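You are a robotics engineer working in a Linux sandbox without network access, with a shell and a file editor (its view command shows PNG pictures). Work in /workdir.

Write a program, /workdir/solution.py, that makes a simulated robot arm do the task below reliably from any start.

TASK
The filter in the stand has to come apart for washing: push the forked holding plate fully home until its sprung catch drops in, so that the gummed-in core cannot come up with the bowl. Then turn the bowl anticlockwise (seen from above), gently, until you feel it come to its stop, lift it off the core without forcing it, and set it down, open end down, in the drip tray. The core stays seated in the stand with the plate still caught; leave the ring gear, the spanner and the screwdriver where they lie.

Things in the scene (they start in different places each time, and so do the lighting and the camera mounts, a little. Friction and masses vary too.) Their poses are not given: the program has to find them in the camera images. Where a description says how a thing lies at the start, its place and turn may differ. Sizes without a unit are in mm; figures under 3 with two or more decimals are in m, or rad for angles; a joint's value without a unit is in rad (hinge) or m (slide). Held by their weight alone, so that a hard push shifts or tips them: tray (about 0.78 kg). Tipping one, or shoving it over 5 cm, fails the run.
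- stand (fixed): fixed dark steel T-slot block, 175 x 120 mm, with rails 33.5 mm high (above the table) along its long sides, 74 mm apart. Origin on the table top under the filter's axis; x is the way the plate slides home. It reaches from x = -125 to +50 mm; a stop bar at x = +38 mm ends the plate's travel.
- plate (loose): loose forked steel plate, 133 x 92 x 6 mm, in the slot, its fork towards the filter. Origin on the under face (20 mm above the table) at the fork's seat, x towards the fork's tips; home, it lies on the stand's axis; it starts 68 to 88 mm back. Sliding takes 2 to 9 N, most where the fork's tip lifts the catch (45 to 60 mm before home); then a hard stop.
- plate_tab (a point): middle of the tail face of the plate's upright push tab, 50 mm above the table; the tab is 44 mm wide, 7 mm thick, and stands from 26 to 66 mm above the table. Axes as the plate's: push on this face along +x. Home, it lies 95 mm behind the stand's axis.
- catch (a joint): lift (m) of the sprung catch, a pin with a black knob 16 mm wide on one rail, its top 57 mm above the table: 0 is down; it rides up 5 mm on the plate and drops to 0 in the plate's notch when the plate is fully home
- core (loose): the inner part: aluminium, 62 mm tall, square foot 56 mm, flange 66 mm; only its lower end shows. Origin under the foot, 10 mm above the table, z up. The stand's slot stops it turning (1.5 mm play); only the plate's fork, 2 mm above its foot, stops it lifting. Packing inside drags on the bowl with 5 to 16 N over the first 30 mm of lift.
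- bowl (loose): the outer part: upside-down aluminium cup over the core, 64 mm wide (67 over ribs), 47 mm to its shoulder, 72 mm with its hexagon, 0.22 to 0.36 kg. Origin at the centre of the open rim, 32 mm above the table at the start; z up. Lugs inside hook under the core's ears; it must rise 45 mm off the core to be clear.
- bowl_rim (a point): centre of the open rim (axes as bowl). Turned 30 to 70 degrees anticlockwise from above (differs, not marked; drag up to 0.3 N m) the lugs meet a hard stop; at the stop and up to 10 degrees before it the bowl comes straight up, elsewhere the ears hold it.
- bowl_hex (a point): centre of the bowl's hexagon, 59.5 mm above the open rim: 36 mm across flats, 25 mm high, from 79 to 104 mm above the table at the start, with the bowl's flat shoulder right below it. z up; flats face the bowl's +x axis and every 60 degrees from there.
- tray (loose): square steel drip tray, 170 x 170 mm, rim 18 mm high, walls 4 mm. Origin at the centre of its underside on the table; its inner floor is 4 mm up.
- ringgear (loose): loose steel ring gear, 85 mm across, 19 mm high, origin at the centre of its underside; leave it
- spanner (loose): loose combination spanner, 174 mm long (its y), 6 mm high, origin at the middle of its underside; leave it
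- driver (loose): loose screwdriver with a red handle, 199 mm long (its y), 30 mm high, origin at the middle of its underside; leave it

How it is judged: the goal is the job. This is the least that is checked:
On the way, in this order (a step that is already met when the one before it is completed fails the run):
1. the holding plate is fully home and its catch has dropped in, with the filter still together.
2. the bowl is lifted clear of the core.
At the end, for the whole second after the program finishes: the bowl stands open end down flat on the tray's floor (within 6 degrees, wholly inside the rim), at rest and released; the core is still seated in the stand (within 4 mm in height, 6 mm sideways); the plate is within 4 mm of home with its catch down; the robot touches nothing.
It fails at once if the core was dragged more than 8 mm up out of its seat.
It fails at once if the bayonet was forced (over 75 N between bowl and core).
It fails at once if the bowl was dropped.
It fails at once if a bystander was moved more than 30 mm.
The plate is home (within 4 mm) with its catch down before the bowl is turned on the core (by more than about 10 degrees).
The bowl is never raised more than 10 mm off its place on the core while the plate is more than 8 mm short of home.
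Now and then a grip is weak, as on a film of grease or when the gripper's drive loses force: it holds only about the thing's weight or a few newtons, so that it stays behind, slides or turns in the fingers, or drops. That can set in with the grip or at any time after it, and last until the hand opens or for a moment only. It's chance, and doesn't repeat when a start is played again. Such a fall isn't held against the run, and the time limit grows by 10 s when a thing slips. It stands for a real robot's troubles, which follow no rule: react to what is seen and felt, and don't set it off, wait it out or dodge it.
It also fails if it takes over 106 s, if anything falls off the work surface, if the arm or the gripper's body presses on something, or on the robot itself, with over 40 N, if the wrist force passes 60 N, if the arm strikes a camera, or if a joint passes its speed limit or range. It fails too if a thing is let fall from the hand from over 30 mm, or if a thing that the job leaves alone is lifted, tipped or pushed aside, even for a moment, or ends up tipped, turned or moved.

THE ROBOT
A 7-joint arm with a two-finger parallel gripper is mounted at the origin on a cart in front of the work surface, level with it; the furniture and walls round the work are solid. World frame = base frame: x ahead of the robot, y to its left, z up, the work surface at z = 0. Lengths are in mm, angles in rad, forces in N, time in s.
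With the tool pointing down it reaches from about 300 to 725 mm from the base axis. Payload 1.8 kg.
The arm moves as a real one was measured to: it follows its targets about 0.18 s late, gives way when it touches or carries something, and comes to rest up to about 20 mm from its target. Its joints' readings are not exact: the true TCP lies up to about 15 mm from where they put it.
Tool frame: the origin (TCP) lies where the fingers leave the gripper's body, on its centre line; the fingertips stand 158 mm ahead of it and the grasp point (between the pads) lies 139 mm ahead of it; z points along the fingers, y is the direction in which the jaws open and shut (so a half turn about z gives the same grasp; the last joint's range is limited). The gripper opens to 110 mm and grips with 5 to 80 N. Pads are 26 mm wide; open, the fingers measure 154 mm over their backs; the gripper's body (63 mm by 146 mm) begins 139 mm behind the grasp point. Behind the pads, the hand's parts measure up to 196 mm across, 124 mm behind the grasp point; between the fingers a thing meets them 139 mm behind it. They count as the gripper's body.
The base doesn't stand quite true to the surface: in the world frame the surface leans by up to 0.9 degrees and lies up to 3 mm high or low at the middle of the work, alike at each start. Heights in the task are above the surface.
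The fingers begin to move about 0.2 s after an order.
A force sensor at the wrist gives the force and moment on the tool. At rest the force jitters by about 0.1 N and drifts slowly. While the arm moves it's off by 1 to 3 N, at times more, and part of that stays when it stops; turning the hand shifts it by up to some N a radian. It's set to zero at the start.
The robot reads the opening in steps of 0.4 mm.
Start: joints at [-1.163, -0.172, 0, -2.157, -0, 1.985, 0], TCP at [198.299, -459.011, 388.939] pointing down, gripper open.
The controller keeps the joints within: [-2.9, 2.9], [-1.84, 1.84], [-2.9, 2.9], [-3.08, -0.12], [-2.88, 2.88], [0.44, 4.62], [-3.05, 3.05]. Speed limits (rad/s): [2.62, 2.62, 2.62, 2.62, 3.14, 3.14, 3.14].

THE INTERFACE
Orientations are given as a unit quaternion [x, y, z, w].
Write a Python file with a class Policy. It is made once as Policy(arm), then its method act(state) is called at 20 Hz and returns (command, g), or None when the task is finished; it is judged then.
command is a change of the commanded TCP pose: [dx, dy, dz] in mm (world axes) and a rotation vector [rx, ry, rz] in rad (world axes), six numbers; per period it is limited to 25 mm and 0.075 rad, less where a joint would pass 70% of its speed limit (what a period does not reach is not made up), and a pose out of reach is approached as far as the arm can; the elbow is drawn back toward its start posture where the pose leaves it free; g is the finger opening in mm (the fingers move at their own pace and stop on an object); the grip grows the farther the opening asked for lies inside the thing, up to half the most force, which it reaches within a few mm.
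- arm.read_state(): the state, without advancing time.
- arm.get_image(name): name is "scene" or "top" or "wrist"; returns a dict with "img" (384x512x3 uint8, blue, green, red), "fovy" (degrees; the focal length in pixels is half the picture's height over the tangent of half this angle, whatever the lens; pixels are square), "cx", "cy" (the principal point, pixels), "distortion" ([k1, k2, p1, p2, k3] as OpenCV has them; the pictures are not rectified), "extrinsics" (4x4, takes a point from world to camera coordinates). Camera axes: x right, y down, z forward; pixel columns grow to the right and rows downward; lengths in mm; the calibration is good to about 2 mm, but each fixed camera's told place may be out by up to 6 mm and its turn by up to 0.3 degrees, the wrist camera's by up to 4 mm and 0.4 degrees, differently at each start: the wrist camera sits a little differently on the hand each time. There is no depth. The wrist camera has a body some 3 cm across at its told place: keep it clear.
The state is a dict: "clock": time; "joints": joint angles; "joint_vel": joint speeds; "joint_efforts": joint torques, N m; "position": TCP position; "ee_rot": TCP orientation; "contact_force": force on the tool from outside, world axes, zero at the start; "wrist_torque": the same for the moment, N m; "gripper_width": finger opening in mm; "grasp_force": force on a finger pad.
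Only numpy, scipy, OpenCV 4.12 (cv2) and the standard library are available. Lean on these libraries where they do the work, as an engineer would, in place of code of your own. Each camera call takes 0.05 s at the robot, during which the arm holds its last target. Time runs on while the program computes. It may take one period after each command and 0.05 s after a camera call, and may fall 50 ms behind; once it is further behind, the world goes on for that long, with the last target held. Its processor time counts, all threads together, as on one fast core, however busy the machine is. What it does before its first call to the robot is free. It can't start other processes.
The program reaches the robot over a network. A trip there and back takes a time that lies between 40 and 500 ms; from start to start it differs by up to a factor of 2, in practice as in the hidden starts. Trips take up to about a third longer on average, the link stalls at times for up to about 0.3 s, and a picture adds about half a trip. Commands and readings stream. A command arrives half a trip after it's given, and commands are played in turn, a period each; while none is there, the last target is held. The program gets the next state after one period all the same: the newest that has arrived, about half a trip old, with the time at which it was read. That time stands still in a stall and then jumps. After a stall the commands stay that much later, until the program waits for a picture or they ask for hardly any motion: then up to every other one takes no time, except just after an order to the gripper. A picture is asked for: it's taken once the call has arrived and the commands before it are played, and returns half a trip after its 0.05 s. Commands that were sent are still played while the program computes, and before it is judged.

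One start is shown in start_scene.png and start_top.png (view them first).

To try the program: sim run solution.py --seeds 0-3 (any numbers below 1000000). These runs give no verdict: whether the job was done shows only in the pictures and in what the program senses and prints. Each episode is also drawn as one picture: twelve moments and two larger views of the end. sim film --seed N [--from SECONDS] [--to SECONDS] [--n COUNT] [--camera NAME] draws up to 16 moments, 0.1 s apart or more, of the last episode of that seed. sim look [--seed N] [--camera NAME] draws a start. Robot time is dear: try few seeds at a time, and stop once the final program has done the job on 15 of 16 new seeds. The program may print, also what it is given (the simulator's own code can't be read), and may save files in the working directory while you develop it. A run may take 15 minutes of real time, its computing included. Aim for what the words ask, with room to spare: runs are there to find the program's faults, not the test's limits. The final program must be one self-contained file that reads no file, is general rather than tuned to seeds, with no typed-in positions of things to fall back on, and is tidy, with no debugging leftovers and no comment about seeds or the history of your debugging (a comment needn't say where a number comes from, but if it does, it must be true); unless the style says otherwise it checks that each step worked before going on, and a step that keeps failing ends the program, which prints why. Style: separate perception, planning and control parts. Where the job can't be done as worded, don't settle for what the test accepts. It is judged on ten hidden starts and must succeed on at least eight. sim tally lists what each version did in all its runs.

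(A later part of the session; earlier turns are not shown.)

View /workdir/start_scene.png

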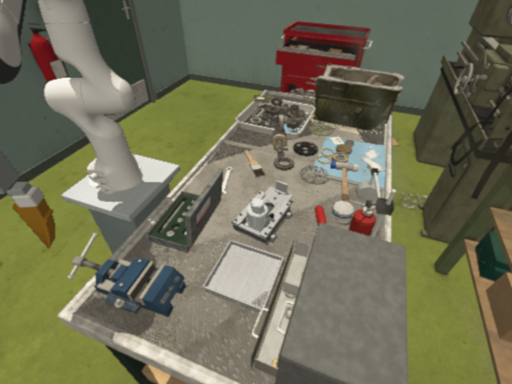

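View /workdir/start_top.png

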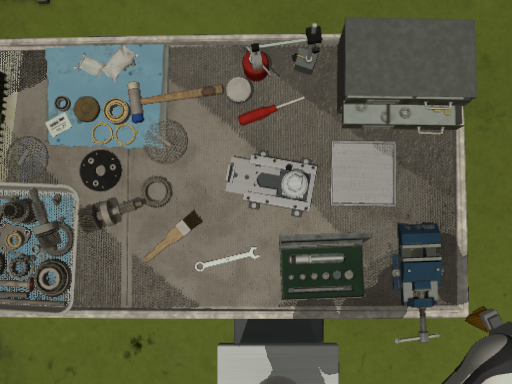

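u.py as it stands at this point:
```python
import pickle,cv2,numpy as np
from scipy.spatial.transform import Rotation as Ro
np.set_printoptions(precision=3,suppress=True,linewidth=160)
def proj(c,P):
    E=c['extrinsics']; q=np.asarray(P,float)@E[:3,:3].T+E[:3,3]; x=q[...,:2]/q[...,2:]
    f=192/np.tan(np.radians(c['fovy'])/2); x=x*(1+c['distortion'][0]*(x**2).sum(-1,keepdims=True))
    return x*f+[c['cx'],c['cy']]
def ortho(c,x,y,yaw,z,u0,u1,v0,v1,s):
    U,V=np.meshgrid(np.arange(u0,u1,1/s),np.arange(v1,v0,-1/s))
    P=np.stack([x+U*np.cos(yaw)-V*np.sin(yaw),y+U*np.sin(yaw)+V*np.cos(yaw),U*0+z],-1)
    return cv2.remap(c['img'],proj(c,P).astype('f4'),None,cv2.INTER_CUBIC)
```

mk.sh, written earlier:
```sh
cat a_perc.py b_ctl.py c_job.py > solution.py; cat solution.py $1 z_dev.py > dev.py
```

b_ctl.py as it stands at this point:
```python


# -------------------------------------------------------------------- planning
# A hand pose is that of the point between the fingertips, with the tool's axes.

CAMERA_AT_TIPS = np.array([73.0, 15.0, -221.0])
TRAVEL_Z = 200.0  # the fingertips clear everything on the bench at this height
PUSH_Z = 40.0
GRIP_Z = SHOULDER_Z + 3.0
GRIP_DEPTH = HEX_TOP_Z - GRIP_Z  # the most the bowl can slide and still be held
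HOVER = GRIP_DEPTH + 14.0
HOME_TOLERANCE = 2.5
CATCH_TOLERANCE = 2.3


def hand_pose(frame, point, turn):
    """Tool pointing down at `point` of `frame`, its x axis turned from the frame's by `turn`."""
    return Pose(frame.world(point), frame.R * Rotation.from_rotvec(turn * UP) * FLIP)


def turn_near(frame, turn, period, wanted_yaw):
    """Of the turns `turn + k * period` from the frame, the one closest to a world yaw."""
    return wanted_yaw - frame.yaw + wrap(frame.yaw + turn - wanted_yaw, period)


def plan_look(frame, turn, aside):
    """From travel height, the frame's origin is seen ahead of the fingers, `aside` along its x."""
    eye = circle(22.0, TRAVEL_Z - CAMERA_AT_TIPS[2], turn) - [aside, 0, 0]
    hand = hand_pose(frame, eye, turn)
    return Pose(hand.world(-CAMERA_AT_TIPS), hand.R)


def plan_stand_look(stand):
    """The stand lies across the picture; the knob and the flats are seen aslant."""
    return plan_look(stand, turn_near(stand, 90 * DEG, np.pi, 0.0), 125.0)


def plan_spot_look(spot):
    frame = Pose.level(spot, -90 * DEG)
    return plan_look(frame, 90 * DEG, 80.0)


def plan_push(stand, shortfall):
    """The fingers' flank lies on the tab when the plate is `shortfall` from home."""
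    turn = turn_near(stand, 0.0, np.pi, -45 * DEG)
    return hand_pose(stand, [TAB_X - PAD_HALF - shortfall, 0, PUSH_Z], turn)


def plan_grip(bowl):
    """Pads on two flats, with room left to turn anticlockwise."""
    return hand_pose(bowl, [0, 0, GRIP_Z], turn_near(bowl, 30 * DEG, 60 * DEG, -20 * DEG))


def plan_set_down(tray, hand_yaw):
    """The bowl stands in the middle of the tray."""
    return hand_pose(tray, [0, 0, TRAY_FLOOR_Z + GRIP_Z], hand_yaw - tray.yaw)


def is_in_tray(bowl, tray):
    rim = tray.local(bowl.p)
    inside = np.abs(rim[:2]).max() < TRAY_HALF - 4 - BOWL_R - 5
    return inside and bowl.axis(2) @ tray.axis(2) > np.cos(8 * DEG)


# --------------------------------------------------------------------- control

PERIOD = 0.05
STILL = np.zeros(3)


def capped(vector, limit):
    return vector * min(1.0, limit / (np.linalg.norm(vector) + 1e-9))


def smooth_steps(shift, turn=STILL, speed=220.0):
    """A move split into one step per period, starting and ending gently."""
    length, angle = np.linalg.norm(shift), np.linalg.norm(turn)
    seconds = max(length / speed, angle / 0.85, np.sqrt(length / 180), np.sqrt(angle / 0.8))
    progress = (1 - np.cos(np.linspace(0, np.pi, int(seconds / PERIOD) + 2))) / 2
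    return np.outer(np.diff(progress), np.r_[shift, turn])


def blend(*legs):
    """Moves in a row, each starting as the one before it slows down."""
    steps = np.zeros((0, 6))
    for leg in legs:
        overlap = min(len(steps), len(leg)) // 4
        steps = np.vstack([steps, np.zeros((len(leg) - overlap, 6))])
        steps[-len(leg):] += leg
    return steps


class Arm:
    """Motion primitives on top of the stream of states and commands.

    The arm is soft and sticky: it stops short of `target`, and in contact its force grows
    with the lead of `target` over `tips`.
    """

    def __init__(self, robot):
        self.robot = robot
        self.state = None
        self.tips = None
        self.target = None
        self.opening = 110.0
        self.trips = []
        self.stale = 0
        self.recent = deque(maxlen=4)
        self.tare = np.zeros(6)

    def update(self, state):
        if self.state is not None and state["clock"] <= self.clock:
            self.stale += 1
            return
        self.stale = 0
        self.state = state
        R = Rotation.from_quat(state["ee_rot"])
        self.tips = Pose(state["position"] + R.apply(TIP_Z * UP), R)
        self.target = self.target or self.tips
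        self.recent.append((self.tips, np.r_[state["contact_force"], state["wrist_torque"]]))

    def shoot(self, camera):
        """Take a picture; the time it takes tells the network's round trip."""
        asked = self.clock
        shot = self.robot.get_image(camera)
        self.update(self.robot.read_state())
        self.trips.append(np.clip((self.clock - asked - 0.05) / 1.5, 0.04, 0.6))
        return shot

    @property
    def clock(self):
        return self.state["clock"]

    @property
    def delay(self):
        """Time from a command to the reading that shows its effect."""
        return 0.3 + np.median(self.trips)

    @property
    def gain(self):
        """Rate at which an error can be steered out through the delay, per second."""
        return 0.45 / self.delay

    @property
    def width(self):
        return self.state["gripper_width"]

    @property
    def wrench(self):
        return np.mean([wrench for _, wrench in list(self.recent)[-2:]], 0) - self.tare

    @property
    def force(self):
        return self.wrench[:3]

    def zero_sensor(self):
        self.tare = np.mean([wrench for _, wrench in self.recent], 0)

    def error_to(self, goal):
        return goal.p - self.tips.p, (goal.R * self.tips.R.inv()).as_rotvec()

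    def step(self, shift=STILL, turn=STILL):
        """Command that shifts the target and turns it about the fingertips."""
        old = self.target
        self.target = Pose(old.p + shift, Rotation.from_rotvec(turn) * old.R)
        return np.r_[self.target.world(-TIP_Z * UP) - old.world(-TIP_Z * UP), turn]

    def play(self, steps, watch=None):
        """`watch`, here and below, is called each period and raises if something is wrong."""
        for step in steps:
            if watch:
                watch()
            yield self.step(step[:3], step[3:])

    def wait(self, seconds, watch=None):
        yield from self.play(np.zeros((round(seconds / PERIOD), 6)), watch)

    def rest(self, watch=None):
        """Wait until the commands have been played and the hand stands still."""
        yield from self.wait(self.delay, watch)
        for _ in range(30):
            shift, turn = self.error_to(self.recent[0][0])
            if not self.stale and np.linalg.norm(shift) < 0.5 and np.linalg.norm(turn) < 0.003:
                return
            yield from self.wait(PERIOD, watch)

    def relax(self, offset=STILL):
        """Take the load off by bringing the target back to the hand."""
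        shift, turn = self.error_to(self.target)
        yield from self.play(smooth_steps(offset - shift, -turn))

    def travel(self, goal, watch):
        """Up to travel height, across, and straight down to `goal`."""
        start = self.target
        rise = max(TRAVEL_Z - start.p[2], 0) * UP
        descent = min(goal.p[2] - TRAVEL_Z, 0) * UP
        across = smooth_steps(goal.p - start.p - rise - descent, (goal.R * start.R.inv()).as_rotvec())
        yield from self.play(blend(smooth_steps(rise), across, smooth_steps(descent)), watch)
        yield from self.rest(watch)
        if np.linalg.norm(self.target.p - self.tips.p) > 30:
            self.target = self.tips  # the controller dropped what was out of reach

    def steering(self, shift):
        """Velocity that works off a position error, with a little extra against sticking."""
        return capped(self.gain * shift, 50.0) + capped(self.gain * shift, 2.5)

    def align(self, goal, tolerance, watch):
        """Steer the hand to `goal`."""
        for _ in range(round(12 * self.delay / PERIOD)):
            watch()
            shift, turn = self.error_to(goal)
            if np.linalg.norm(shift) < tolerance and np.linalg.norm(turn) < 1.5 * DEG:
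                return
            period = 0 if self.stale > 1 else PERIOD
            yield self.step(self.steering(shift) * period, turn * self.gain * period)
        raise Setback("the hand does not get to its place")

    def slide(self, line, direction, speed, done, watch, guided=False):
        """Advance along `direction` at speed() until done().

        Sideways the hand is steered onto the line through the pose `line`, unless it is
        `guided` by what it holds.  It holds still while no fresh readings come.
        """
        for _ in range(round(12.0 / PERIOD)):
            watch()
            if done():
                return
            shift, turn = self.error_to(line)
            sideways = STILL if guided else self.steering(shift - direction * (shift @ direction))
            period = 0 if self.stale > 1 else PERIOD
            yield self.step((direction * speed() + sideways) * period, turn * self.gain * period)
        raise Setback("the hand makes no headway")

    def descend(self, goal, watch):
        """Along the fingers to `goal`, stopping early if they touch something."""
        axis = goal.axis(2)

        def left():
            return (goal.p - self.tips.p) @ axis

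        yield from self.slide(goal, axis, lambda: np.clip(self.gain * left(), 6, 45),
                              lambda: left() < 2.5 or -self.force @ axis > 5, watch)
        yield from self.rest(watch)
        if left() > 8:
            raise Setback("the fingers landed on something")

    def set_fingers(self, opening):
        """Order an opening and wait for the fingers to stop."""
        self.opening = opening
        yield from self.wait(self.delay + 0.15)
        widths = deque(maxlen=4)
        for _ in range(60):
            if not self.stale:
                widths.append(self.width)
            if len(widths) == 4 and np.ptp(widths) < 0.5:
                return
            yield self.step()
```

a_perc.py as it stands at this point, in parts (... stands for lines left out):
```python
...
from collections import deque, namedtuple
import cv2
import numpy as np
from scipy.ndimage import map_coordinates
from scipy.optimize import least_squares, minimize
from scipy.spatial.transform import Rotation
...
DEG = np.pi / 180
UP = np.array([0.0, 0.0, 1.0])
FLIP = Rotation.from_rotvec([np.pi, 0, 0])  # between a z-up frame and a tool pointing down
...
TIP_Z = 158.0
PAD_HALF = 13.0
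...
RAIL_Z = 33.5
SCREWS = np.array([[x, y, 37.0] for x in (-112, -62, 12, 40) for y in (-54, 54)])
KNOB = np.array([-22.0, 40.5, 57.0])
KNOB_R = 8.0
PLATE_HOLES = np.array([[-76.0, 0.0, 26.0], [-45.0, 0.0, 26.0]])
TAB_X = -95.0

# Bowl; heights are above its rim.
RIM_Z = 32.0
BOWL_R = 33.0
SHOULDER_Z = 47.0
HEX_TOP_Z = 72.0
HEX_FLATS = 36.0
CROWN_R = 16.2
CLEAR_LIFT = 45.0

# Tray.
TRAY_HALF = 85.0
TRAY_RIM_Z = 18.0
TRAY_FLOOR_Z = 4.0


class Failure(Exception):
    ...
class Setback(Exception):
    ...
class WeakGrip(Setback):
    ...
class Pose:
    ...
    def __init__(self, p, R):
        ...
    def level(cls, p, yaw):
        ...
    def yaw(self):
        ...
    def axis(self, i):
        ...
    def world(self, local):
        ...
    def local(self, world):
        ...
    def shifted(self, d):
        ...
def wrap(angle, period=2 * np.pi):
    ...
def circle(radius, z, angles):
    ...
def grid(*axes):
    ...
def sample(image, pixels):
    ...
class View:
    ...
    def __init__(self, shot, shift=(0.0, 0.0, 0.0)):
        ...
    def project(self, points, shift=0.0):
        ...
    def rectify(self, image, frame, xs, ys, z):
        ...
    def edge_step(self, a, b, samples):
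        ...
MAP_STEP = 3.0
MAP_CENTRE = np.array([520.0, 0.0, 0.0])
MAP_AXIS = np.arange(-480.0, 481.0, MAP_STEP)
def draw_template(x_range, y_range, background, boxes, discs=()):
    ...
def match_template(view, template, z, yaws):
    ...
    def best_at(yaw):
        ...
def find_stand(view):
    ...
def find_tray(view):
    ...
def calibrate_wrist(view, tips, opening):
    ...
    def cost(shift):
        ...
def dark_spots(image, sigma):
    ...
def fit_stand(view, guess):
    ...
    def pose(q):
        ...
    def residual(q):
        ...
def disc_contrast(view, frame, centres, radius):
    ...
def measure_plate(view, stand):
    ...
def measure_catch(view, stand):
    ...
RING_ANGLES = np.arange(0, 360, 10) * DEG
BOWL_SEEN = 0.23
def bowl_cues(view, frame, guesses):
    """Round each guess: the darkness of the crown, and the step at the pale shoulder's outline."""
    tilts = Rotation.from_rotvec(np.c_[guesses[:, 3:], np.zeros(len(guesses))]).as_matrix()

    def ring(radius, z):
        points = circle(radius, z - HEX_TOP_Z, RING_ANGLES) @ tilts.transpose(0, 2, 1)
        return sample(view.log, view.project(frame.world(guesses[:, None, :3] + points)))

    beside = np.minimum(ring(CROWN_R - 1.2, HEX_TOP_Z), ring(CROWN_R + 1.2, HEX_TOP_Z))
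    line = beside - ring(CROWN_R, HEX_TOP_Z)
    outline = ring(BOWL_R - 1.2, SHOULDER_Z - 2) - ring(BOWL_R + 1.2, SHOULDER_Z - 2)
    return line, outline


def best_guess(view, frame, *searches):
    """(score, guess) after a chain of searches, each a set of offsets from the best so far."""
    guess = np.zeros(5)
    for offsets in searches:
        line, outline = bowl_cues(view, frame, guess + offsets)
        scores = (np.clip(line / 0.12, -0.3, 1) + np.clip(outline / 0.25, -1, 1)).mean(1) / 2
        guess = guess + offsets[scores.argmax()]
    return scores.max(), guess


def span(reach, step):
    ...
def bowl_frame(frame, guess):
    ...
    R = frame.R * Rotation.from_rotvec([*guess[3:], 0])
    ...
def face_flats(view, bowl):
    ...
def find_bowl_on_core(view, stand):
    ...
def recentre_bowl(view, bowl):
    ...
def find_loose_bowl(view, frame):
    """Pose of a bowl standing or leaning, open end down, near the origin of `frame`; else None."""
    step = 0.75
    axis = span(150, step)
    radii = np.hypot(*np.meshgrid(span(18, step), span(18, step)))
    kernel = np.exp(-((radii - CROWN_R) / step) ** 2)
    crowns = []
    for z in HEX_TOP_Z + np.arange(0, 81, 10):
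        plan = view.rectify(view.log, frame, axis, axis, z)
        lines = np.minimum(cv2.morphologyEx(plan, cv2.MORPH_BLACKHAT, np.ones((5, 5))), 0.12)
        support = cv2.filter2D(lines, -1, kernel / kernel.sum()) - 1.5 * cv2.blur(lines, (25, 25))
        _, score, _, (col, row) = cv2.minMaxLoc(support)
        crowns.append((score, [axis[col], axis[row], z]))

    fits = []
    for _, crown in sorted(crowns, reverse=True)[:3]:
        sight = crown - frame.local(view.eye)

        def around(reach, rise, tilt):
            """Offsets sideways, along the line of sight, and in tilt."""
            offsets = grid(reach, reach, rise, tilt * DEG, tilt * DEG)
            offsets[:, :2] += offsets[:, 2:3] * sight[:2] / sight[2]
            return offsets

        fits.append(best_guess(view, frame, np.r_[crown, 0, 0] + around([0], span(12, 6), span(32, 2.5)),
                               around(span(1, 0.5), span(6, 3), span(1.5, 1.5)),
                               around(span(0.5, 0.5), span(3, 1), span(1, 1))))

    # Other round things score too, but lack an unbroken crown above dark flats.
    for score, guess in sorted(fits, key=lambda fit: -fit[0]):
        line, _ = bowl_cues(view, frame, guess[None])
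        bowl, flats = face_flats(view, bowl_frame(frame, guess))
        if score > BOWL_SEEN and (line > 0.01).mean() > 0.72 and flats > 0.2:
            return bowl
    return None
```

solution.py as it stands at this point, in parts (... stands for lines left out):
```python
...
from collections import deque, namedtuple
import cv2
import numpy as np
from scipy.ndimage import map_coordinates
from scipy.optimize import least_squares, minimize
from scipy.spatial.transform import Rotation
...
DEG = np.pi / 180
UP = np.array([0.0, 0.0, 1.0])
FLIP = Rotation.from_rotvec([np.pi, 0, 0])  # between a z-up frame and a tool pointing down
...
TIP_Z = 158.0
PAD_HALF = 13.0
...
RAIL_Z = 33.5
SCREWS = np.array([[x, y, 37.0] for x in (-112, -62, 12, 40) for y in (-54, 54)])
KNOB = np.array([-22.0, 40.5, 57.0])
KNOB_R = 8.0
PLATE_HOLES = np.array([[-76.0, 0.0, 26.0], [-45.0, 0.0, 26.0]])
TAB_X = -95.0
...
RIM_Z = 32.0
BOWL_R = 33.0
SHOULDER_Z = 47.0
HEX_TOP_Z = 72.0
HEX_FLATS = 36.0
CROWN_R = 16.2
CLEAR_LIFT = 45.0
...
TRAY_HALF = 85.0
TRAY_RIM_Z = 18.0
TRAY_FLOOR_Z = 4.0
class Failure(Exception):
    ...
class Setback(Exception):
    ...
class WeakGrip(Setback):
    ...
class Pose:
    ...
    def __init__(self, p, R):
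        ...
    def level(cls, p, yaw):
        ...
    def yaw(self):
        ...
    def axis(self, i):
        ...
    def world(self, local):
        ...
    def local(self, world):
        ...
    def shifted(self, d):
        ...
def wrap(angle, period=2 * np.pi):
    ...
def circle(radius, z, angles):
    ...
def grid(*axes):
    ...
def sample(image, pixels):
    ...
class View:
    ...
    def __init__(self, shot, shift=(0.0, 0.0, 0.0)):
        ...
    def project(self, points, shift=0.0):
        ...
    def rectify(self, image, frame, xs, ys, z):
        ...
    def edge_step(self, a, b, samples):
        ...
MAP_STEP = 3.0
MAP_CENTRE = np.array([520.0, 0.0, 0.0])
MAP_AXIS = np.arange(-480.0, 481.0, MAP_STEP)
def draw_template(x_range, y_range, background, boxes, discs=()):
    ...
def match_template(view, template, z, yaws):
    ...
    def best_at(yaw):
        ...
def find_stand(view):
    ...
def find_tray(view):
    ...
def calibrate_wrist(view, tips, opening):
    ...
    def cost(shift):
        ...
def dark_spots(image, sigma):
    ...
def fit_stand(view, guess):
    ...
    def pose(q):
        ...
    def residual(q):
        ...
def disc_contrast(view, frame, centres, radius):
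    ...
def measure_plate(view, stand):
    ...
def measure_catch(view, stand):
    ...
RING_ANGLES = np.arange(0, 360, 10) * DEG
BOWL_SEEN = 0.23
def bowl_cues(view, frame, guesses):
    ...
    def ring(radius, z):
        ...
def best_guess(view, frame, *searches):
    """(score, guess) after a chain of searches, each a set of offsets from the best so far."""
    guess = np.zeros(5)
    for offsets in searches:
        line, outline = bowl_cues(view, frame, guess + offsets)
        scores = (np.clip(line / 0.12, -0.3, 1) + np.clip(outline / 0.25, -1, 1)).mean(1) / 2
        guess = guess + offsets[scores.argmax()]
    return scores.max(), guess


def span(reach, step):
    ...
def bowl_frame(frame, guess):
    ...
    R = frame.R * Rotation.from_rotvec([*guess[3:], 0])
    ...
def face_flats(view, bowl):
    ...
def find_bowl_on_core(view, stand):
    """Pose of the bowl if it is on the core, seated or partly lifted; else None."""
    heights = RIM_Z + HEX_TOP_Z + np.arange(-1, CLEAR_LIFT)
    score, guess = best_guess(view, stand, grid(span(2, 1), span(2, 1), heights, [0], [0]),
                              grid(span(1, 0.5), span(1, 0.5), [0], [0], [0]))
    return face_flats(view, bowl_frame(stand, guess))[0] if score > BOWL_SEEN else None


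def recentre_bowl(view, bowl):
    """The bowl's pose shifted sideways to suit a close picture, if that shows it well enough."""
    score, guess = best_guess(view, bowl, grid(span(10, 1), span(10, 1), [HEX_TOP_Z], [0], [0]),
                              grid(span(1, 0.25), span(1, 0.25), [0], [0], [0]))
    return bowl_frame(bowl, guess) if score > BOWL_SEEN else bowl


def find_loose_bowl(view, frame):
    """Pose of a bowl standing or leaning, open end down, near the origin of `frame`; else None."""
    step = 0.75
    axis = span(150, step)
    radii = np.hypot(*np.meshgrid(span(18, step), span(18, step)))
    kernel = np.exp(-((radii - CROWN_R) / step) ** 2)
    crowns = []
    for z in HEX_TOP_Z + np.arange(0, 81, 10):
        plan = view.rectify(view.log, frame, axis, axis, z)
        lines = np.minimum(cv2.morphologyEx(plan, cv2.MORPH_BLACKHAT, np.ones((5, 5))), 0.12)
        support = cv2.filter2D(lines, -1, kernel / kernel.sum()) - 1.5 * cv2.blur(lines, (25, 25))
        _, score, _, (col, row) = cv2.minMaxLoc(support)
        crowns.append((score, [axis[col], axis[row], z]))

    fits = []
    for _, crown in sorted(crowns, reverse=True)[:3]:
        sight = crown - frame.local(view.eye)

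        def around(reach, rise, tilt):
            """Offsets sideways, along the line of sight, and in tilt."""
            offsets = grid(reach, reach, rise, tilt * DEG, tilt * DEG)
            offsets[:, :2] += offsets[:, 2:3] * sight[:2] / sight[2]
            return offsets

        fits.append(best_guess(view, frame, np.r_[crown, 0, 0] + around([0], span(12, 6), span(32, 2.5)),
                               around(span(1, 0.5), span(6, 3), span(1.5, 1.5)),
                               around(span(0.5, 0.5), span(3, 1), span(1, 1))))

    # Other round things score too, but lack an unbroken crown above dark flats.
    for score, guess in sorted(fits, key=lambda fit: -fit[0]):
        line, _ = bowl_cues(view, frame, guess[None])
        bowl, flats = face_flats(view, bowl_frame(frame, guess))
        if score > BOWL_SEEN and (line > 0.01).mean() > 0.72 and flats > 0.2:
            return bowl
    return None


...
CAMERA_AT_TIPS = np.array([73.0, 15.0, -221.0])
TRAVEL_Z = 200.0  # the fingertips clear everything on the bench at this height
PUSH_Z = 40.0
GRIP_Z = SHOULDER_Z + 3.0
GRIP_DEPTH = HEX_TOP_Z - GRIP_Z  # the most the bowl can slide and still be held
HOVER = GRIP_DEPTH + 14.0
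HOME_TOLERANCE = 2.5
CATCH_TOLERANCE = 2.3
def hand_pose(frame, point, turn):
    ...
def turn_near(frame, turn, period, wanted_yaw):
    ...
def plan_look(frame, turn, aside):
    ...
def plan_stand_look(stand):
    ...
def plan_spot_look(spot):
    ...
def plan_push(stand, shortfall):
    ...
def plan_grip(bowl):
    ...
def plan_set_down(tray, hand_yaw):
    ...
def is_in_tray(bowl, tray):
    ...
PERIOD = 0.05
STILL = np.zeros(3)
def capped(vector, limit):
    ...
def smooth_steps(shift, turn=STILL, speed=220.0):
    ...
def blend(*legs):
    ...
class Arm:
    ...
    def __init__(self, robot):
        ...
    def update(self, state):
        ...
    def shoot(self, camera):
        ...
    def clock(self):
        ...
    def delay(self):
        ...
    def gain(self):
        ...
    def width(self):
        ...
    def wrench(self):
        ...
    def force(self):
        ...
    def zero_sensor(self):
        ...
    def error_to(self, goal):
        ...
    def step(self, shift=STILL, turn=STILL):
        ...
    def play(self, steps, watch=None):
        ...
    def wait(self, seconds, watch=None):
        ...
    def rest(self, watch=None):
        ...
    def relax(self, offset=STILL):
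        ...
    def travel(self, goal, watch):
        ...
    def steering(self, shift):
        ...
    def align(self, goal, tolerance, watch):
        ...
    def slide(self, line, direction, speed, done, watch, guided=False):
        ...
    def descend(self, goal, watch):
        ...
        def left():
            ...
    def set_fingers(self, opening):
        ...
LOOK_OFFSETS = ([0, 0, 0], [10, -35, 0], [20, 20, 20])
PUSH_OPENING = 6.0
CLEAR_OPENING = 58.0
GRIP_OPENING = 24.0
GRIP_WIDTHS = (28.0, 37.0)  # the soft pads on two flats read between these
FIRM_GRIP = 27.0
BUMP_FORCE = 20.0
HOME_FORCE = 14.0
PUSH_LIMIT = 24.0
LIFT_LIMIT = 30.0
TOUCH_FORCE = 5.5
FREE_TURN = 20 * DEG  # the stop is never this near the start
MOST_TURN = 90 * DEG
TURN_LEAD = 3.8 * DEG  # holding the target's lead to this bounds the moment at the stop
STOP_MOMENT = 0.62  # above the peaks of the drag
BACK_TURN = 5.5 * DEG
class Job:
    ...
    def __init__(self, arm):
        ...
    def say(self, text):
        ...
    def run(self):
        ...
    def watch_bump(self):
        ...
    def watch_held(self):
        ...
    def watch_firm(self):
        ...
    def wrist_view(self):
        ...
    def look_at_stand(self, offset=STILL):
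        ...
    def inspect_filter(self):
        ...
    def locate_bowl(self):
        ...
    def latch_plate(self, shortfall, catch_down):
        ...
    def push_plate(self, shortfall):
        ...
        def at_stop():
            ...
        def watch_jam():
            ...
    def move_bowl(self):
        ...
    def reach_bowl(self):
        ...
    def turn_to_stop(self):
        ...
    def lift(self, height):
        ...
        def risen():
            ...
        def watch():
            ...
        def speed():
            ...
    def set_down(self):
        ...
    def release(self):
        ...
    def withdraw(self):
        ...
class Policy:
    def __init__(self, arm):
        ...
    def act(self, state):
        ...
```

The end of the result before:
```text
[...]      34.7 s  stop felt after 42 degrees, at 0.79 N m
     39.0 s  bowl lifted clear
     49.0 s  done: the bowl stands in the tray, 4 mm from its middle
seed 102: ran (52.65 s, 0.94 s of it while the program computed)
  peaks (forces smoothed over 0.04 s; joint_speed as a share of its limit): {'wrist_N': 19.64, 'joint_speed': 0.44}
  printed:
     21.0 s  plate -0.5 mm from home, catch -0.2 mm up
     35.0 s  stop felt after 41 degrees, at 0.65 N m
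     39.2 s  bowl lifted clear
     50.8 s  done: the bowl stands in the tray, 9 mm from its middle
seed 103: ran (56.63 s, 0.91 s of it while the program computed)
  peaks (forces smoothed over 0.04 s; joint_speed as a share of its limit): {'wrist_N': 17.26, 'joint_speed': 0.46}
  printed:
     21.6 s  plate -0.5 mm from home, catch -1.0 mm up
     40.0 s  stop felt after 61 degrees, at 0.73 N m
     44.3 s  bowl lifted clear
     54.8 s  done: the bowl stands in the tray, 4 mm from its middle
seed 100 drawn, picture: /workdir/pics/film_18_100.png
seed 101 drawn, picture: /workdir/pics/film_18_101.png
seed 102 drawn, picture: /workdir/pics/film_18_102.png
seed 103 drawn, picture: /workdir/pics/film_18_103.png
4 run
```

```bash
cd /workdir; sed -i 's/^PUSH_Z = 40.0/PUSH_Z = 44.0/' b_ctl.py; cat > i.py <<'E'

_J = Job
class Job(_J):
    first = True
    def set_down(s):
        t = s.tray
        if s.first:
            s.first = False; d = max([t.axis(0), -t.axis(0), t.axis(1), -t.axis(1)], key=lambda a: a[1]); s.tray = t.shifted(d * 62)
        yield from super().set_down()
        s.tray = t
    def locate_bowl(s):
        yield from super().locate_bowl()
        print(s.arm.clock, s.tray.local(s.bowl.p), s.bowl.axis(2))
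E
sh mk.sh i.py; sim run dev.py --seeds 12
```

```text
seed 12: ran (63.64 s, 2.81 s of it while the program computed)
  peaks (forces smoothed over 0.04 s; joint_speed as a share of its limit): {'wrist_N': 16.6, 'joint_speed': 0.44}
  printed:
     20.0 s  plate -0.5 mm from home, catch -0.5 mm up
     36.3 s  stop felt after 56 degrees, at 0.76 N m
     40.6 s  bowl lifted clear
    stopped: the bowl is not seen open end down anywhere; it may lie on its side
    d/r65578.pk
seed 12 drawn, picture: /workdir/pics/film_19_12.png
1 run
```

```bash
cd /workdir; python3 -c "
from u import *
i=pickle.load(open('d/r65578.pk','rb'))[1]
cv2.imwrite('m.png',np.hstack([i[k][1]['img'] for k in(-5,-4,-2)]))"
```

View /workdir/m.png

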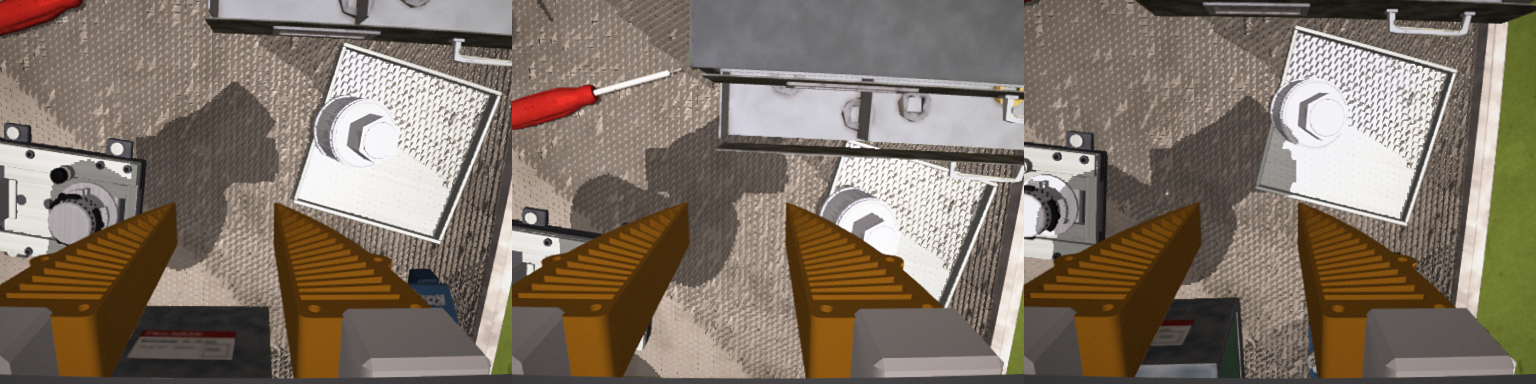

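```bash
cd /workdir; cat > t8.py <<'E'
import pickle,sys
src=open('solution.py').read().replace("    fits = []\n","    fits = []\n    print(np.array([[c[0]*100,*c[1]] for c in sorted(crowns,reverse=True)]))\n").replace("        if score > BOWL_SEEN and","        print(score,guess[:3],guess[3:]/DEG,(line>.01).mean(),flats)\n        if score > BOWL_SEEN and")
exec(src)
np.set_printoptions(precision=1,suppress=True,linewidth=160)
def tips(st): R=Rotation.from_quat(st['ee_rot']);return Pose(st['position']+R.apply([0,0,158]),R)
l,ims=pickle.load(open('d/r65578.pk','rb'))
g=find_stand(View(ims[0][1]));tr=find_tray(View(ims[0][1]));n,c,st=ims[1];sh=calibrate_wrist(View(c),tips(st),st['gripper_width'])
s=fit_stand(View(c,sh),g);tr=tr.shifted(s.p-g.p)
for k in(-5,-2): find_loose_bowl(View(ims[k][1],sh),Pose.level(tr.p,0))
cv2.imwrite('m.png',np.hstack([cv2.resize(ims[k][1]['img'][60:190,x:x+130],None,fx=6,fy=6,interpolation=cv2.INTER_CUBIC) for k,x in((-5,295),(-2,225))]))
E
python3 t8.py
```

View /workdir/m.png

```text
[[  5.5  18.8  56.2 152. ]
 [  5.   17.2  53.2 142. ]
 [  4.6  18.   48.  132. ]
 [  4.6  16.5  45.8 112. ]
 [  4.5   9.8  31.5  72. ]
 [  4.3  15.8  42.  102. ]
 [  4.3  16.5  45.  122. ]
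 [  4.1  10.5  33.8  82. ]
 [  3.9 -27.8  91.5  92. ]]
0.31074178 [ 19.7  58.6 161. ] [ -0.5 -16. ] 0.4722222222222222 0.1355713050600293
0.29417026 [ 18.1  54.2 145. ] [-3.   5.5] 0.5 0.31173356465323265
0.28666115 [ 17.6  48.3 133. ] [-2.   6.5] 0.3888888888888889 0.6509165826655323
[[  5.2  12.8  43.5 152. ]
 [  5.2  12.8  43.5 142. ]
 [  4.7  12.8  42.8 132. ]
 [  4.5  13.5  38.2 122. ]
 [  4.3  12.   42.8 112. ]
 [  4.2  12.   40.5 102. ]
 [  4.  -60.  -20.2  92. ]
 [  4.  -63.  -23.2  82. ]
 [  4.  -66.  -27.   72. ]]
0.32027087 [ 12.8  43.6 153. ] [-2.   4.5] 0.4722222222222222 0.10017813760735747
0.28626937 [ 12.2  43.5 142. ] [-14.5  -3.5] 0.5277777777777778 0.138686591697558
0.25698388 [ 12.  42. 123.] [2. 2.] 0.3333333333333333 0.21924426507253664
```

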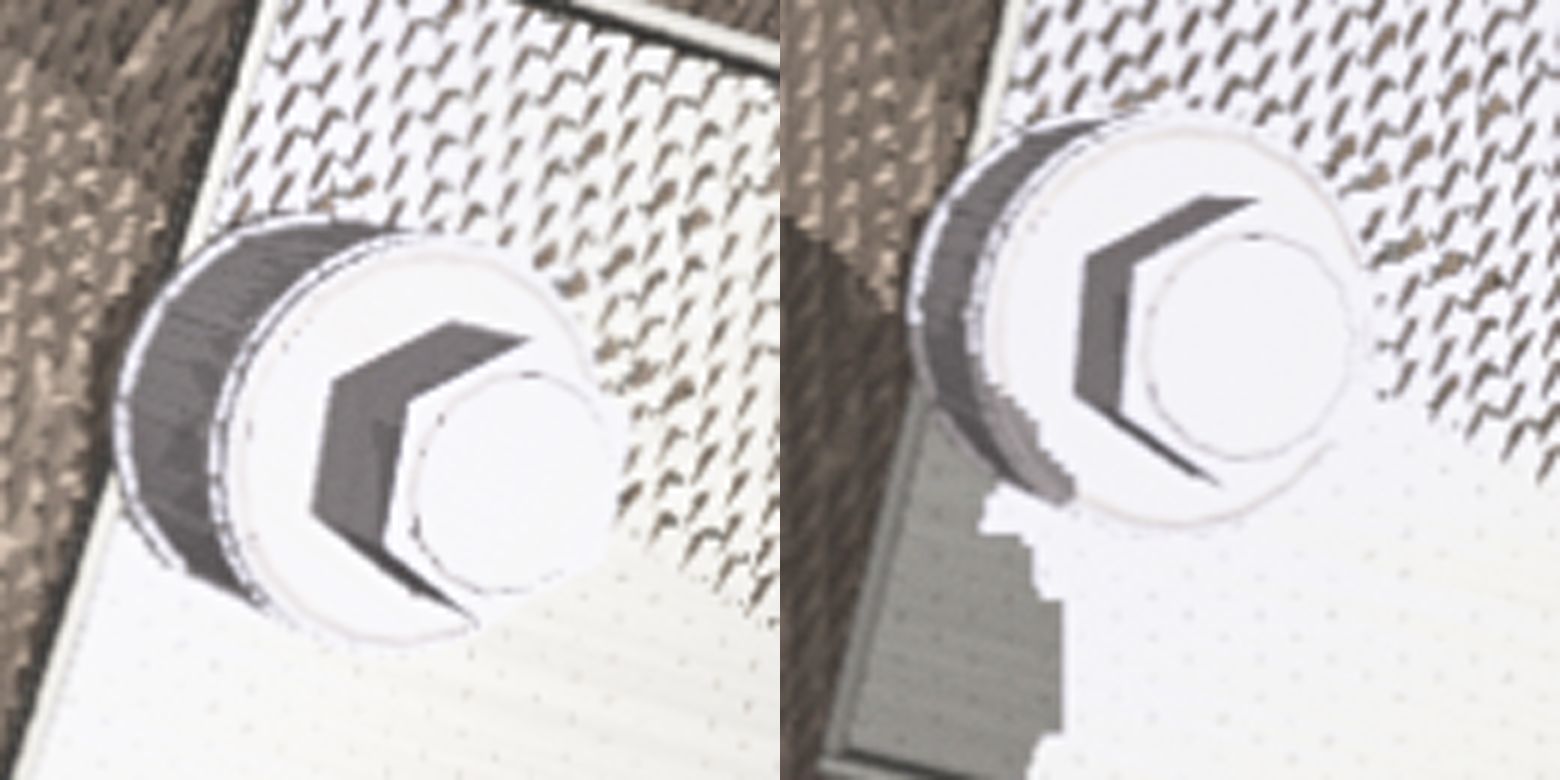

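```bash
cd /workdir; python3 - <<'E'
def rep(a,b):
    global s
    assert a in s,a
    s=s.replace(a,b)
s=open('a_perc.py').read()
rep("np.ones((5, 5))), 0.12)","np.ones((5, 5))), 0.04)")
rep("- 1.5 * cv2.blur(lines, (25, 25))","- 2 * cv2.blur(lines, (27, 27))")
rep("line / 0.12","line / 0.06")
open('a_perc.py','w').write(s)
E
sh mk.sh; python3 t8.py; cat > t9.py <<'E'
import pickle,sys,glob
src=open('solution.py').read().replace("        if score > BOWL_SEEN and","        L.append('%.2f/%.2f/%.2f'%(score,(line>.01).mean(),flats))\n        if score > BOWL_SEEN and").replace("    return face_flats(view, bowl_frame(stand, guess))[0]","    L.append('%.2f z%d'%(score,guess[2]))\n    return face_flats(view, bowl_frame(stand, guess))[0]").replace("    return bowl_frame(bowl, guess) if","    L.append('%.2f %s'%(score,guess[:2]))\n    return bowl_frame(bowl, guess) if")
exec(src);L=[]
np.set_printoptions(precision=2,suppress=True,linewidth=160)
def tips(st): R=Rotation.from_quat(st['ee_rot']);return Pose(st['position']+R.apply([0,0,158]),R)
def show(t,b,fr): print('  ',t,L,b and (fr.local(b.p).round(),b.axis(2)));L.clear()
for f in sorted(glob.glob('d/r*.pk')):
    l,ims=pickle.load(open(f,'rb'));print(f)
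    g=find_stand(View(ims[0][1]));tr=find_tray(View(ims[0][1]));n,c,st=ims[1];sh=calibrate_wrist(View(c),tips(st),st['gripper_width'])
    v=View(c,sh);s=fit_stand(v,g);tr=tr.shifted(s.p-g.p);b=find_bowl_on_core(v,s);show('core',b,s)
    h=[i for i in ims if i[0]=='wrist' and tips(i[2]).p[2]<140][0];show('rec',recentre_bowl(View(h[1],sh),b),s)
    show('F clu',find_loose_bowl(v,Pose.level(s.p+[0,250,0],0)),s)
    v=View(ims[-1][1],sh);show('F core',find_bowl_on_core(v,s),s);show('F bare',find_loose_bowl(v,Pose.level(s.p+[0,60,0],0)),s);show('fin',find_loose_bowl(v,Pose.level(tr.p,0)),tr)
E
python3 t9.py
```

```text
[[  2.3   9.8  30.8  72. ]
 [  2.1  10.5  33.8  82. ]
 [  2.   13.5  41.2 112. ]
 [  2.   11.2  36.   92. ]
 [  1.9  12.8  38.2 102. ]
 [  1.9  18.8  56.2 152. ]
 [  1.9  13.5  45.  122. ]
 [  1.8  17.2  53.2 142. ]
 [  1.7  14.2  48.  132. ]]
0.33133456 [10.8 35.2 85. ] [10.5 -3.5] 0.5 1.3712581103289248
0.30815804 [ 14.3  42.2 115. ] [-19.5  29.5] 0.6111111111111112 0.21069752486021714
0.3030814 [11.  34.6 84. ] [  4.5 -11. ] 0.6111111111111112 0.6639024094370511
[[  2.3   9.8  33.   72. ]
 [  1.9   9.8  33.8  82. ]
 [  1.9  11.2  39.   92. ]
 [  1.8  12.   40.5 102. ]
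 [  1.7  12.8  43.5 142. ]
 [  1.6  13.5  40.5 112. ]
 [  1.6  12.8  44.2 152. ]
 [  1.6  13.5  37.5 122. ]
 [  1.5  12.8  42.8 132. ]]
0.3877817 [ 9.8 33.8 74. ] [20.5 -9.5] 0.6666666666666666 0.8330729313999815
0.3364726 [ 9.4 32.6 70. ] [ 23. -11.] 0.5555555555555556 0.7308921179288865
0.29536447 [10.5 39.9 99. ] [ 8. -2.] 0.5 0.46570586395435354
d/r1553.pk
   core ['0.60 z104'] (array([ 1., -0., 32.]), array([-0.01,  0.01,  1.  ]))
   rec ['0.53 [-1.25 -1.  ]'] (array([ 0., -1., 32.]), array([-0.01,  0.01,  1.  ]))
   F clu ['0.53/0.75/0.09', '0.21/0.31/0.06', '0.10/0.31/0.13'] None
   F core ['0.10 z115'] None
   F bare ['0.33/0.44/0.74', '0.31/0.39/0.69', '0.29/0.33/0.89'] None
   fin ['0.75/0.94/0.97'] (array([-4., -6., -4.]), array([-0.01, -0.01,  1.  ]))
d/r2503.pk
   core ['0.52 z104'] (array([ 3.,  1., 32.]), array([-0.03,  0.02,  1.  ]))
   rec ['0.41 [-3.25 -1.  ]'] (array([-0., -0., 32.]), array([-0.03,  0.02,  1.  ]))
   F clu ['0.22/0.28/-0.03', '0.18/0.25/0.08', '0.17/0.33/0.16'] None
   F core ['0.05 z143'] None
   F bare ['0.22/0.25/0.32', '0.20/0.14/0.25', '0.17/0.25/-0.01'] None
   fin ['0.20/0.17/0.42', '0.19/0.14/0.11', '0.17/0.17/0.50'] None
d/r61747.pk
   core ['0.74 z103'] (array([ 2.,  0., 31.]), array([-0.01,  0.02,  1.  ]))
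   rec ['0.81 [-3.25 -0.75]'] (array([-1., -1., 31.]), array([-0.01,  0.02,  1.  ]))
   F clu ['0.27/0.31/0.31', '0.24/0.31/0.15', '0.19/0.14/0.13'] None
   F core ['0.15 z141'] None
   F bare ['0.32/0.36/0.51', '0.31/0.61/0.18', '0.30/0.36/0.55'] None
   fin ['0.84/1.00/1.54'] (array([-4., -4., -1.]), array([ 0.01, -0.01,  1.  ]))
d/r65578.pk
   core ['0.65 z103'] (array([ 2.,  0., 31.]), array([-0.01,  0.01,  1.  ]))
   rec ['0.74 [-1.75 -1.25]'] (array([ 1., -2., 31.]), array([-0.01,  0.01,  1.  ]))
   F clu ['0.21/0.36/0.01', '0.19/0.33/0.07', '0.15/0.33/0.02'] None
   F core ['0.14 z148'] None
   F bare ['0.29/0.36/0.05', '0.29/0.39/-0.04', '0.23/0.25/0.32'] None
   fin ['0.20/0.28/0.01', '0.20/0.19/0.05', '0.20/0.22/0.00'] None
d/r68134.pk
   core ['0.80 z103'] (array([ 2.,  1., 31.]), array([-0.01,  0.01,  1.  ]))
   rec ['0.63 [-2.5  -1.25]'] (array([-1., -1., 31.]), array([-0.01,  0.01,  1.  ]))
   F clu ['0.18/0.22/0.04', '0.17/0.22/0.01', '0.17/0.22/0.04'] None
   F core ['0.18 z109'] None
   F bare ['0.35/0.47/0.57', '0.27/0.44/0.18', '0.22/0.36/0.14'] None
   fin ['0.20/0.00/0.17', '0.20/0.00/0.01', '0.18/0.06/0.06'] None
d/r81115.pk
   core ['0.60 z105'] (array([ 1.,  0., 33.]), array([-0.01,  0.02,  1.  ]))
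   rec ['0.42 [-2.25 -0.5 ]'] (array([-1., -1., 33.]), array([-0.01,  0.02,  1.  ]))
   F clu ['0.24/0.33/0.00', '0.18/0.31/0.14', '0.18/0.19/0.03'] None
   F core ['0.14 z105'] None
   F bare ['0.25/0.33/0.27', '0.25/0.33/0.29', '0.21/0.31/-0.02'] None
   fin ['0.16/0.19/0.25', '0.14/0.17/0.23', '0.14/0.14/0.25'] None
d/r89879.pk
   core ['0.60 z103'] (array([ 2.,  0., 31.]), array([-0.01,  0.01,  1.  ]))
   rec ['0.59 [-1.75 -2.  ]'] (array([ 0., -2., 31.]), array([-0.01,  0.01,  1.  ]))
   F clu ['0.12/0.22/0.02', '0.09/0.19/0.01', '0.09/0.17/0.01'] None
   F core ['0.17 z124'] None
   F bare ['0.12/0.31/0.06', '0.12/0.31/0.06', '0.08/0.25/0.21'] None
   fin ['0.75/1.00/0.90'] (array([-1., -3., -4.]), array([-0.,  0.,  1.]))
d/r91162.pk
   core ['0.70 z104'] (array([ 1.,  2., 32.]), array([-0.02, -0.  ,  1.  ]))
   rec ['0.40 [-3.  0.]'] (array([-2.,  0., 32.]), array([-0.02, -0.  ,  1.  ]))
   F clu ['0.22/0.50/0.11', '0.18/0.47/0.09', '0.18/0.36/0.04'] None
   F core ['0.11 z136'] None
   F bare ['0.30/0.36/-0.05', '0.27/0.33/-0.13', '0.22/0.28/-0.08'] None
   fin ['0.47/0.94/0.65'] (array([ 3., -1.,  1.]), array([-0.01, -0.1 ,  1.  ]))
d/r92670.pk
   core ['0.68 z103'] (array([ 1.,  1., 31.]), array([-0.02,  0.01,  1.  ]))
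   rec ['0.71 [-1.75 -1.5 ]'] (array([-0., -1., 31.]), array([-0.02,  0.01,  1.  ]))
   F clu ['0.20/0.22/0.28', '0.18/0.33/0.00', '0.15/0.28/0.13'] None
   F core ['0.14 z123'] None
   F bare ['0.36/0.47/0.69', '0.30/0.42/-0.08', '0.27/0.39/-0.36'] None
   fin ['0.61/1.00/1.46'] (array([-5., -3., -5.]), array([-0.01, -0.01,  1.  ]))
d/r93883.pk
   core ['0.81 z103'] (array([ 2.,  0., 31.]), array([-0.  ,  0.01,  1.  ]))
   rec ['0.66 [-1.75 -2.5 ]'] (array([ 1., -3., 31.]), array([-0.  ,  0.01,  1.  ]))
   F clu ['0.22/0.42/0.05', '0.20/0.44/0.04', '0.19/0.39/-0.05'] None
   F core ['0.14 z131'] None
   F bare ['0.28/0.33/-0.10', '0.28/0.33/0.04', '0.26/0.31/-0.28'] None
   fin ['0.67/0.97/1.33'] (array([ 2., -5., -2.]), array([ 0.01, -0.01,  1.  ]))
```

```bash
cd /workdir; cat > t10.py <<'E'
import pickle,glob
from solution import *
np.set_printoptions(precision=3,suppress=True,linewidth=200)
def tips(st): R=Rotation.from_quat(st['ee_rot']);return Pose(st['position']+R.apply([0,0,158]),R)
rs=np.arange(28,33,.4);print(rs)
for z in (45,47):
 A=[]
 for f in sorted(glob.glob('d/r*.pk')):
    l,ims=pickle.load(open(f,'rb'))
    g=find_stand(View(ims[0][1]));n,c,st=ims[1];sh=calibrate_wrist(View(c),tips(st),st['gripper_width'])
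    v=View(c,sh);s=fit_stand(v,g);b=find_bowl_on_core(v,s)
    h=[i for i in ims if i[0]=='wrist' and tips(i[2]).p[2]<140][0];v=View(h[1],sh);b=recentre_bowl(v,b)
    ring=lambda r: sample(v.log,v.project(b.world(circle(r,z,RING_ANGLES))))
    A.append([np.clip(np.minimum(ring(r-1.4),ring(r+1.4))-ring(r),-.02,.06).mean() for r in rs])
 print(z,np.mean(A,0))
E
python3 t10.py
```

```text
[28.  28.4 28.8 29.2 29.6 30.  30.4 30.8 31.2 31.6 32.  32.4 32.8]
45 [-0.019 -0.018 -0.014  0.005  0.028  0.035  0.017 -0.006 -0.016 -0.018 -0.018 -0.017 -0.014]
47 [-0.019 -0.018 -0.006  0.017  0.033  0.028  0.007 -0.013 -0.019 -0.018 -0.015 -0.012 -0.011]
```

```bash
cd /workdir; python3 - <<'E'
def rep(a,b):
    global s
    assert a in s,a
    s=s.replace(a,b)
s=open('a_perc.py').read()
rep("CROWN_R = 16.2\n","CROWN_R = 16.2\nGROOVE_R = 29.8\n")
rep('''"""Round each guess: the darkness of the crown, and the step at the pale shoulder's outline."""''','''"""Round each guess: how dark the crown and the shoulder's groove are, and the outline's step."""''')
rep('''    beside = np.minimum(ring(CROWN_R - 1.2, HEX_TOP_Z), ring(CROWN_R + 1.2, HEX_TOP_Z))
    line = beside - ring(CROWN_R, HEX_TOP_Z)
''','''    def line(radius, z):
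        return np.minimum(ring(radius - 1.3, z), ring(radius + 1.3, z)) - ring(radius, z)

''')
rep("    return line, outline\n","    return line(CROWN_R, HEX_TOP_Z), line(GROOVE_R, SHOULDER_Z - 1), outline\n")
rep('''        line, outline = bowl_cues(view, frame, guess + offsets)
        scores = (np.clip(line / 0.06, -0.3, 1) + np.clip(outline / 0.25, -1, 1)).mean(1) / 2
''','''        crown, groove, outline = bowl_cues(view, frame, guess + offsets)
        scores = np.mean([np.clip(crown / 0.06, -0.3, 1), np.clip(groove / 0.04, -0.3, 1),
                          np.clip(outline / 0.25, -1, 1)], axis=(0, 2))
''')
rep('''                               around(span(1, 0.5), span(6, 3), span(1.5, 1.5)),
''','''                               around(span(1.5, 0.75), span(6, 3), span(2, 2)),
                               around([0], span(8, 4), span(12, 1.5)),
                               around(span(1, 0.5), span(4, 4), span(1.5, 1.5)),
''')
rep("        line, _ = bowl_cues(view, frame, guess[None])\n","        line = bowl_cues(view, frame, guess[None])[0]\n")
open('a_perc.py','w').write(s)
E
sh mk.sh; time python3 t8.py | grep -v '^ \[\|^\[\['; python3 t9.py
```

```text
0.24715187 [ 12.1  40.7 103. ] [15. -1.] 0.3888888888888889 1.0675258688864813
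0.23247844 [ 15.3  48.2 133. ] [ 4. -7.] 0.4722222222222222 0.6424850509516302
0.20581934 [11.6 37.  92. ] [ 8. -3.] 0.4722222222222222 1.163790376748472
0.43583435 [10.4 34.6 78. ] [14. -3.] 0.6944444444444444 1.406377061115224
0.39077973 [10.3 35.4 78. ] [13.  -3.5] 0.5555555555555556 1.3820516300725345
0.24337661 [ 9.8 31.6 67. ] [26. -5.] 0.5555555555555556 0.7178943256636232
d/r1553.pk
   core ['0.61 z104'] (array([ 1., -0., 32.]), array([-0.01,  0.01,  1.  ]))
   rec ['0.63 [-1.25 -1.  ]'] (array([ 0., -1., 32.]), array([-0.01,  0.01,  1.  ]))
   F clu ['0.31/0.75/0.14', '0.09/0.31/0.07', '0.05/0.17/1.12'] None
   F core ['0.07 z113'] None
   F bare ['0.23/0.44/1.10', '0.22/0.44/0.65', '0.21/0.33/0.92'] None
   fin ['0.72/0.94/0.97'] (array([-4., -5.,  0.]), array([-0.  , -0.01,  1.  ]))
d/r2503.pk
   core ['0.59 z106'] (array([ 1.,  0., 34.]), array([-0.03,  0.02,  1.  ]))
   rec ['0.49 [-1.   -0.75]'] (array([ 0., -0., 34.]), array([-0.03,  0.02,  1.  ]))
   F clu ['0.13/0.31/-0.01', '0.13/0.44/0.02', '0.09/0.28/0.06'] None
   F core ['-0.01 z143'] None
   F bare ['0.17/0.19/0.29', '0.15/0.11/0.26', '0.13/0.31/0.00'] None
   fin ['0.24/0.28/0.19', '0.15/0.19/0.37', '0.14/0.17/0.10'] None
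d/r61747.pk
   core ['0.65 z104'] (array([ 1.,  1., 32.]), array([-0.01,  0.02,  1.  ]))
   rec ['0.85 [-2. -1.]'] (array([-0., -1., 32.]), array([-0.01,  0.02,  1.  ]))
   F clu ['0.21/0.28/0.12', '0.21/0.28/0.01', '0.18/0.36/0.20'] None
   F core ['0.08 z125'] None
   F bare ['0.25/0.61/0.24', '0.20/0.44/0.11', '0.18/0.42/0.03'] None
   fin ['0.80/0.97/1.50'] (array([-3., -4.,  2.]), array([ 0.01, -0.01,  1.  ]))
d/r65578.pk
   core ['0.52 z104'] (array([ 1.,  0., 32.]), array([-0.01,  0.01,  1.  ]))
   rec ['0.75 [-0.75 -1.25]'] (array([ 1., -1., 32.]), array([-0.01,  0.01,  1.  ]))
   F clu ['0.16/0.36/0.06', '0.11/0.36/0.06', '0.10/0.36/0.02'] None
   F core ['0.08 z143'] None
   F bare ['0.24/0.33/0.45', '0.21/0.39/-0.00', '0.21/0.36/0.02'] None
   fin ['0.17/0.19/0.27', '0.13/0.31/0.01', '0.12/0.22/0.06'] None
d/r68134.pk
   core ['0.70 z103'] (array([ 2.,  1., 31.]), array([-0.01,  0.01,  1.  ]))
   rec ['0.74 [-2.5  -1.25]'] (array([-1., -1., 31.]), array([-0.01,  0.01,  1.  ]))
   F clu ['0.14/0.25/0.03', '0.12/0.22/0.06', '0.12/0.25/0.06'] None
   F core ['0.12 z110'] None
   F bare ['0.24/0.47/0.55', '0.21/0.44/0.46', '0.17/0.36/0.11'] None
   fin ['0.13/0.11/0.07', '0.13/0.11/0.02', '0.12/0.11/0.04'] None
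d/r81115.pk
   core ['0.49 z106'] (array([-0.,  1., 34.]), array([-0.01,  0.02,  1.  ]))
   rec ['0.45 [-1.   -0.75]'] (array([-1., -1., 34.]), array([-0.01,  0.02,  1.  ]))
   F clu ['0.25/0.31/0.02', '0.20/0.17/0.01', '0.19/0.25/0.15'] None
   F core ['0.07 z103'] None
   F bare ['0.16/0.36/0.00', '0.14/0.28/0.04', '0.13/0.33/0.48'] None
   fin ['0.15/0.14/0.28', '0.14/0.14/0.27', '0.13/0.17/0.23'] None
d/r89879.pk
   core ['0.57 z103'] (array([ 1., -0., 31.]), array([-0.01,  0.01,  1.  ]))
   rec ['0.60 [-0.75 -2.  ]'] (array([ 0., -2., 31.]), array([-0.01,  0.01,  1.  ]))
   F clu ['0.07/0.19/0.01', '0.05/0.25/-0.01', '0.05/0.22/-0.02'] None
   F core ['0.10 z122'] None
   F bare ['0.07/0.25/0.06', '0.06/0.25/0.04', '0.03/0.31/0.01'] None
   fin ['0.78/0.94/0.90'] (array([ 1., -4.,  1.]), array([-0.01,  0.  ,  1.  ]))
d/r91162.pk
   core ['0.63 z106'] (array([ 0.,  2., 34.]), array([-0.02, -0.  ,  1.  ]))
   rec ['0.36 [-1.25 -0.5 ]'] (array([-1.,  1., 34.]), array([-0.02, -0.  ,  1.  ]))
   F clu ['0.12/0.42/0.10', '0.12/0.28/0.06', '0.12/0.33/0.10'] None
   F core ['0.06 z137'] None
   F bare ['0.18/0.33/0.10', '0.14/0.31/-0.05', '0.14/0.31/0.38'] None
   fin ['0.61/0.83/0.95'] (array([-3., -2.,  1.]), array([-0.01, -0.01,  1.  ]))
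d/r92670.pk
   core ['0.66 z104'] (array([ 1.,  1., 32.]), array([-0.02,  0.01,  1.  ]))
   rec ['0.74 [-1.25 -0.75]'] (array([-0., -0., 32.]), array([-0.02,  0.01,  1.  ]))
   F clu ['0.14/0.47/0.43', '0.11/0.33/0.01', '0.09/0.22/0.25'] None
   F core ['0.07 z123'] None
   F bare ['0.31/0.67/0.06', '0.23/0.39/0.03', '0.22/0.44/0.03'] None
   fin ['0.69/0.92/1.38'] (array([-4., -4.,  1.]), array([-0.02,  0.01,  1.  ]))
d/r93883.pk
   core ['0.56 z103'] (array([ 2.,  0., 31.]), array([-0.  ,  0.01,  1.  ]))
   rec ['0.69 [-1.75 -2.5 ]'] (array([ 1., -3., 31.]), array([-0.  ,  0.01,  1.  ]))
   F clu ['0.17/0.44/0.05', '0.15/0.42/0.04', '0.10/0.33/0.02'] None
   F core ['0.07 z131'] None
   F bare ['0.20/0.31/-0.06', '0.18/0.31/-0.14', '0.17/0.31/-0.23'] None
   fin ['0.62/0.97/1.34'] (array([ 2., -5.,  1.]), array([0.01, 0.  , 1.  ]))

real	0m2.357s
user	0m2.603s
sys	0m0.367s
```

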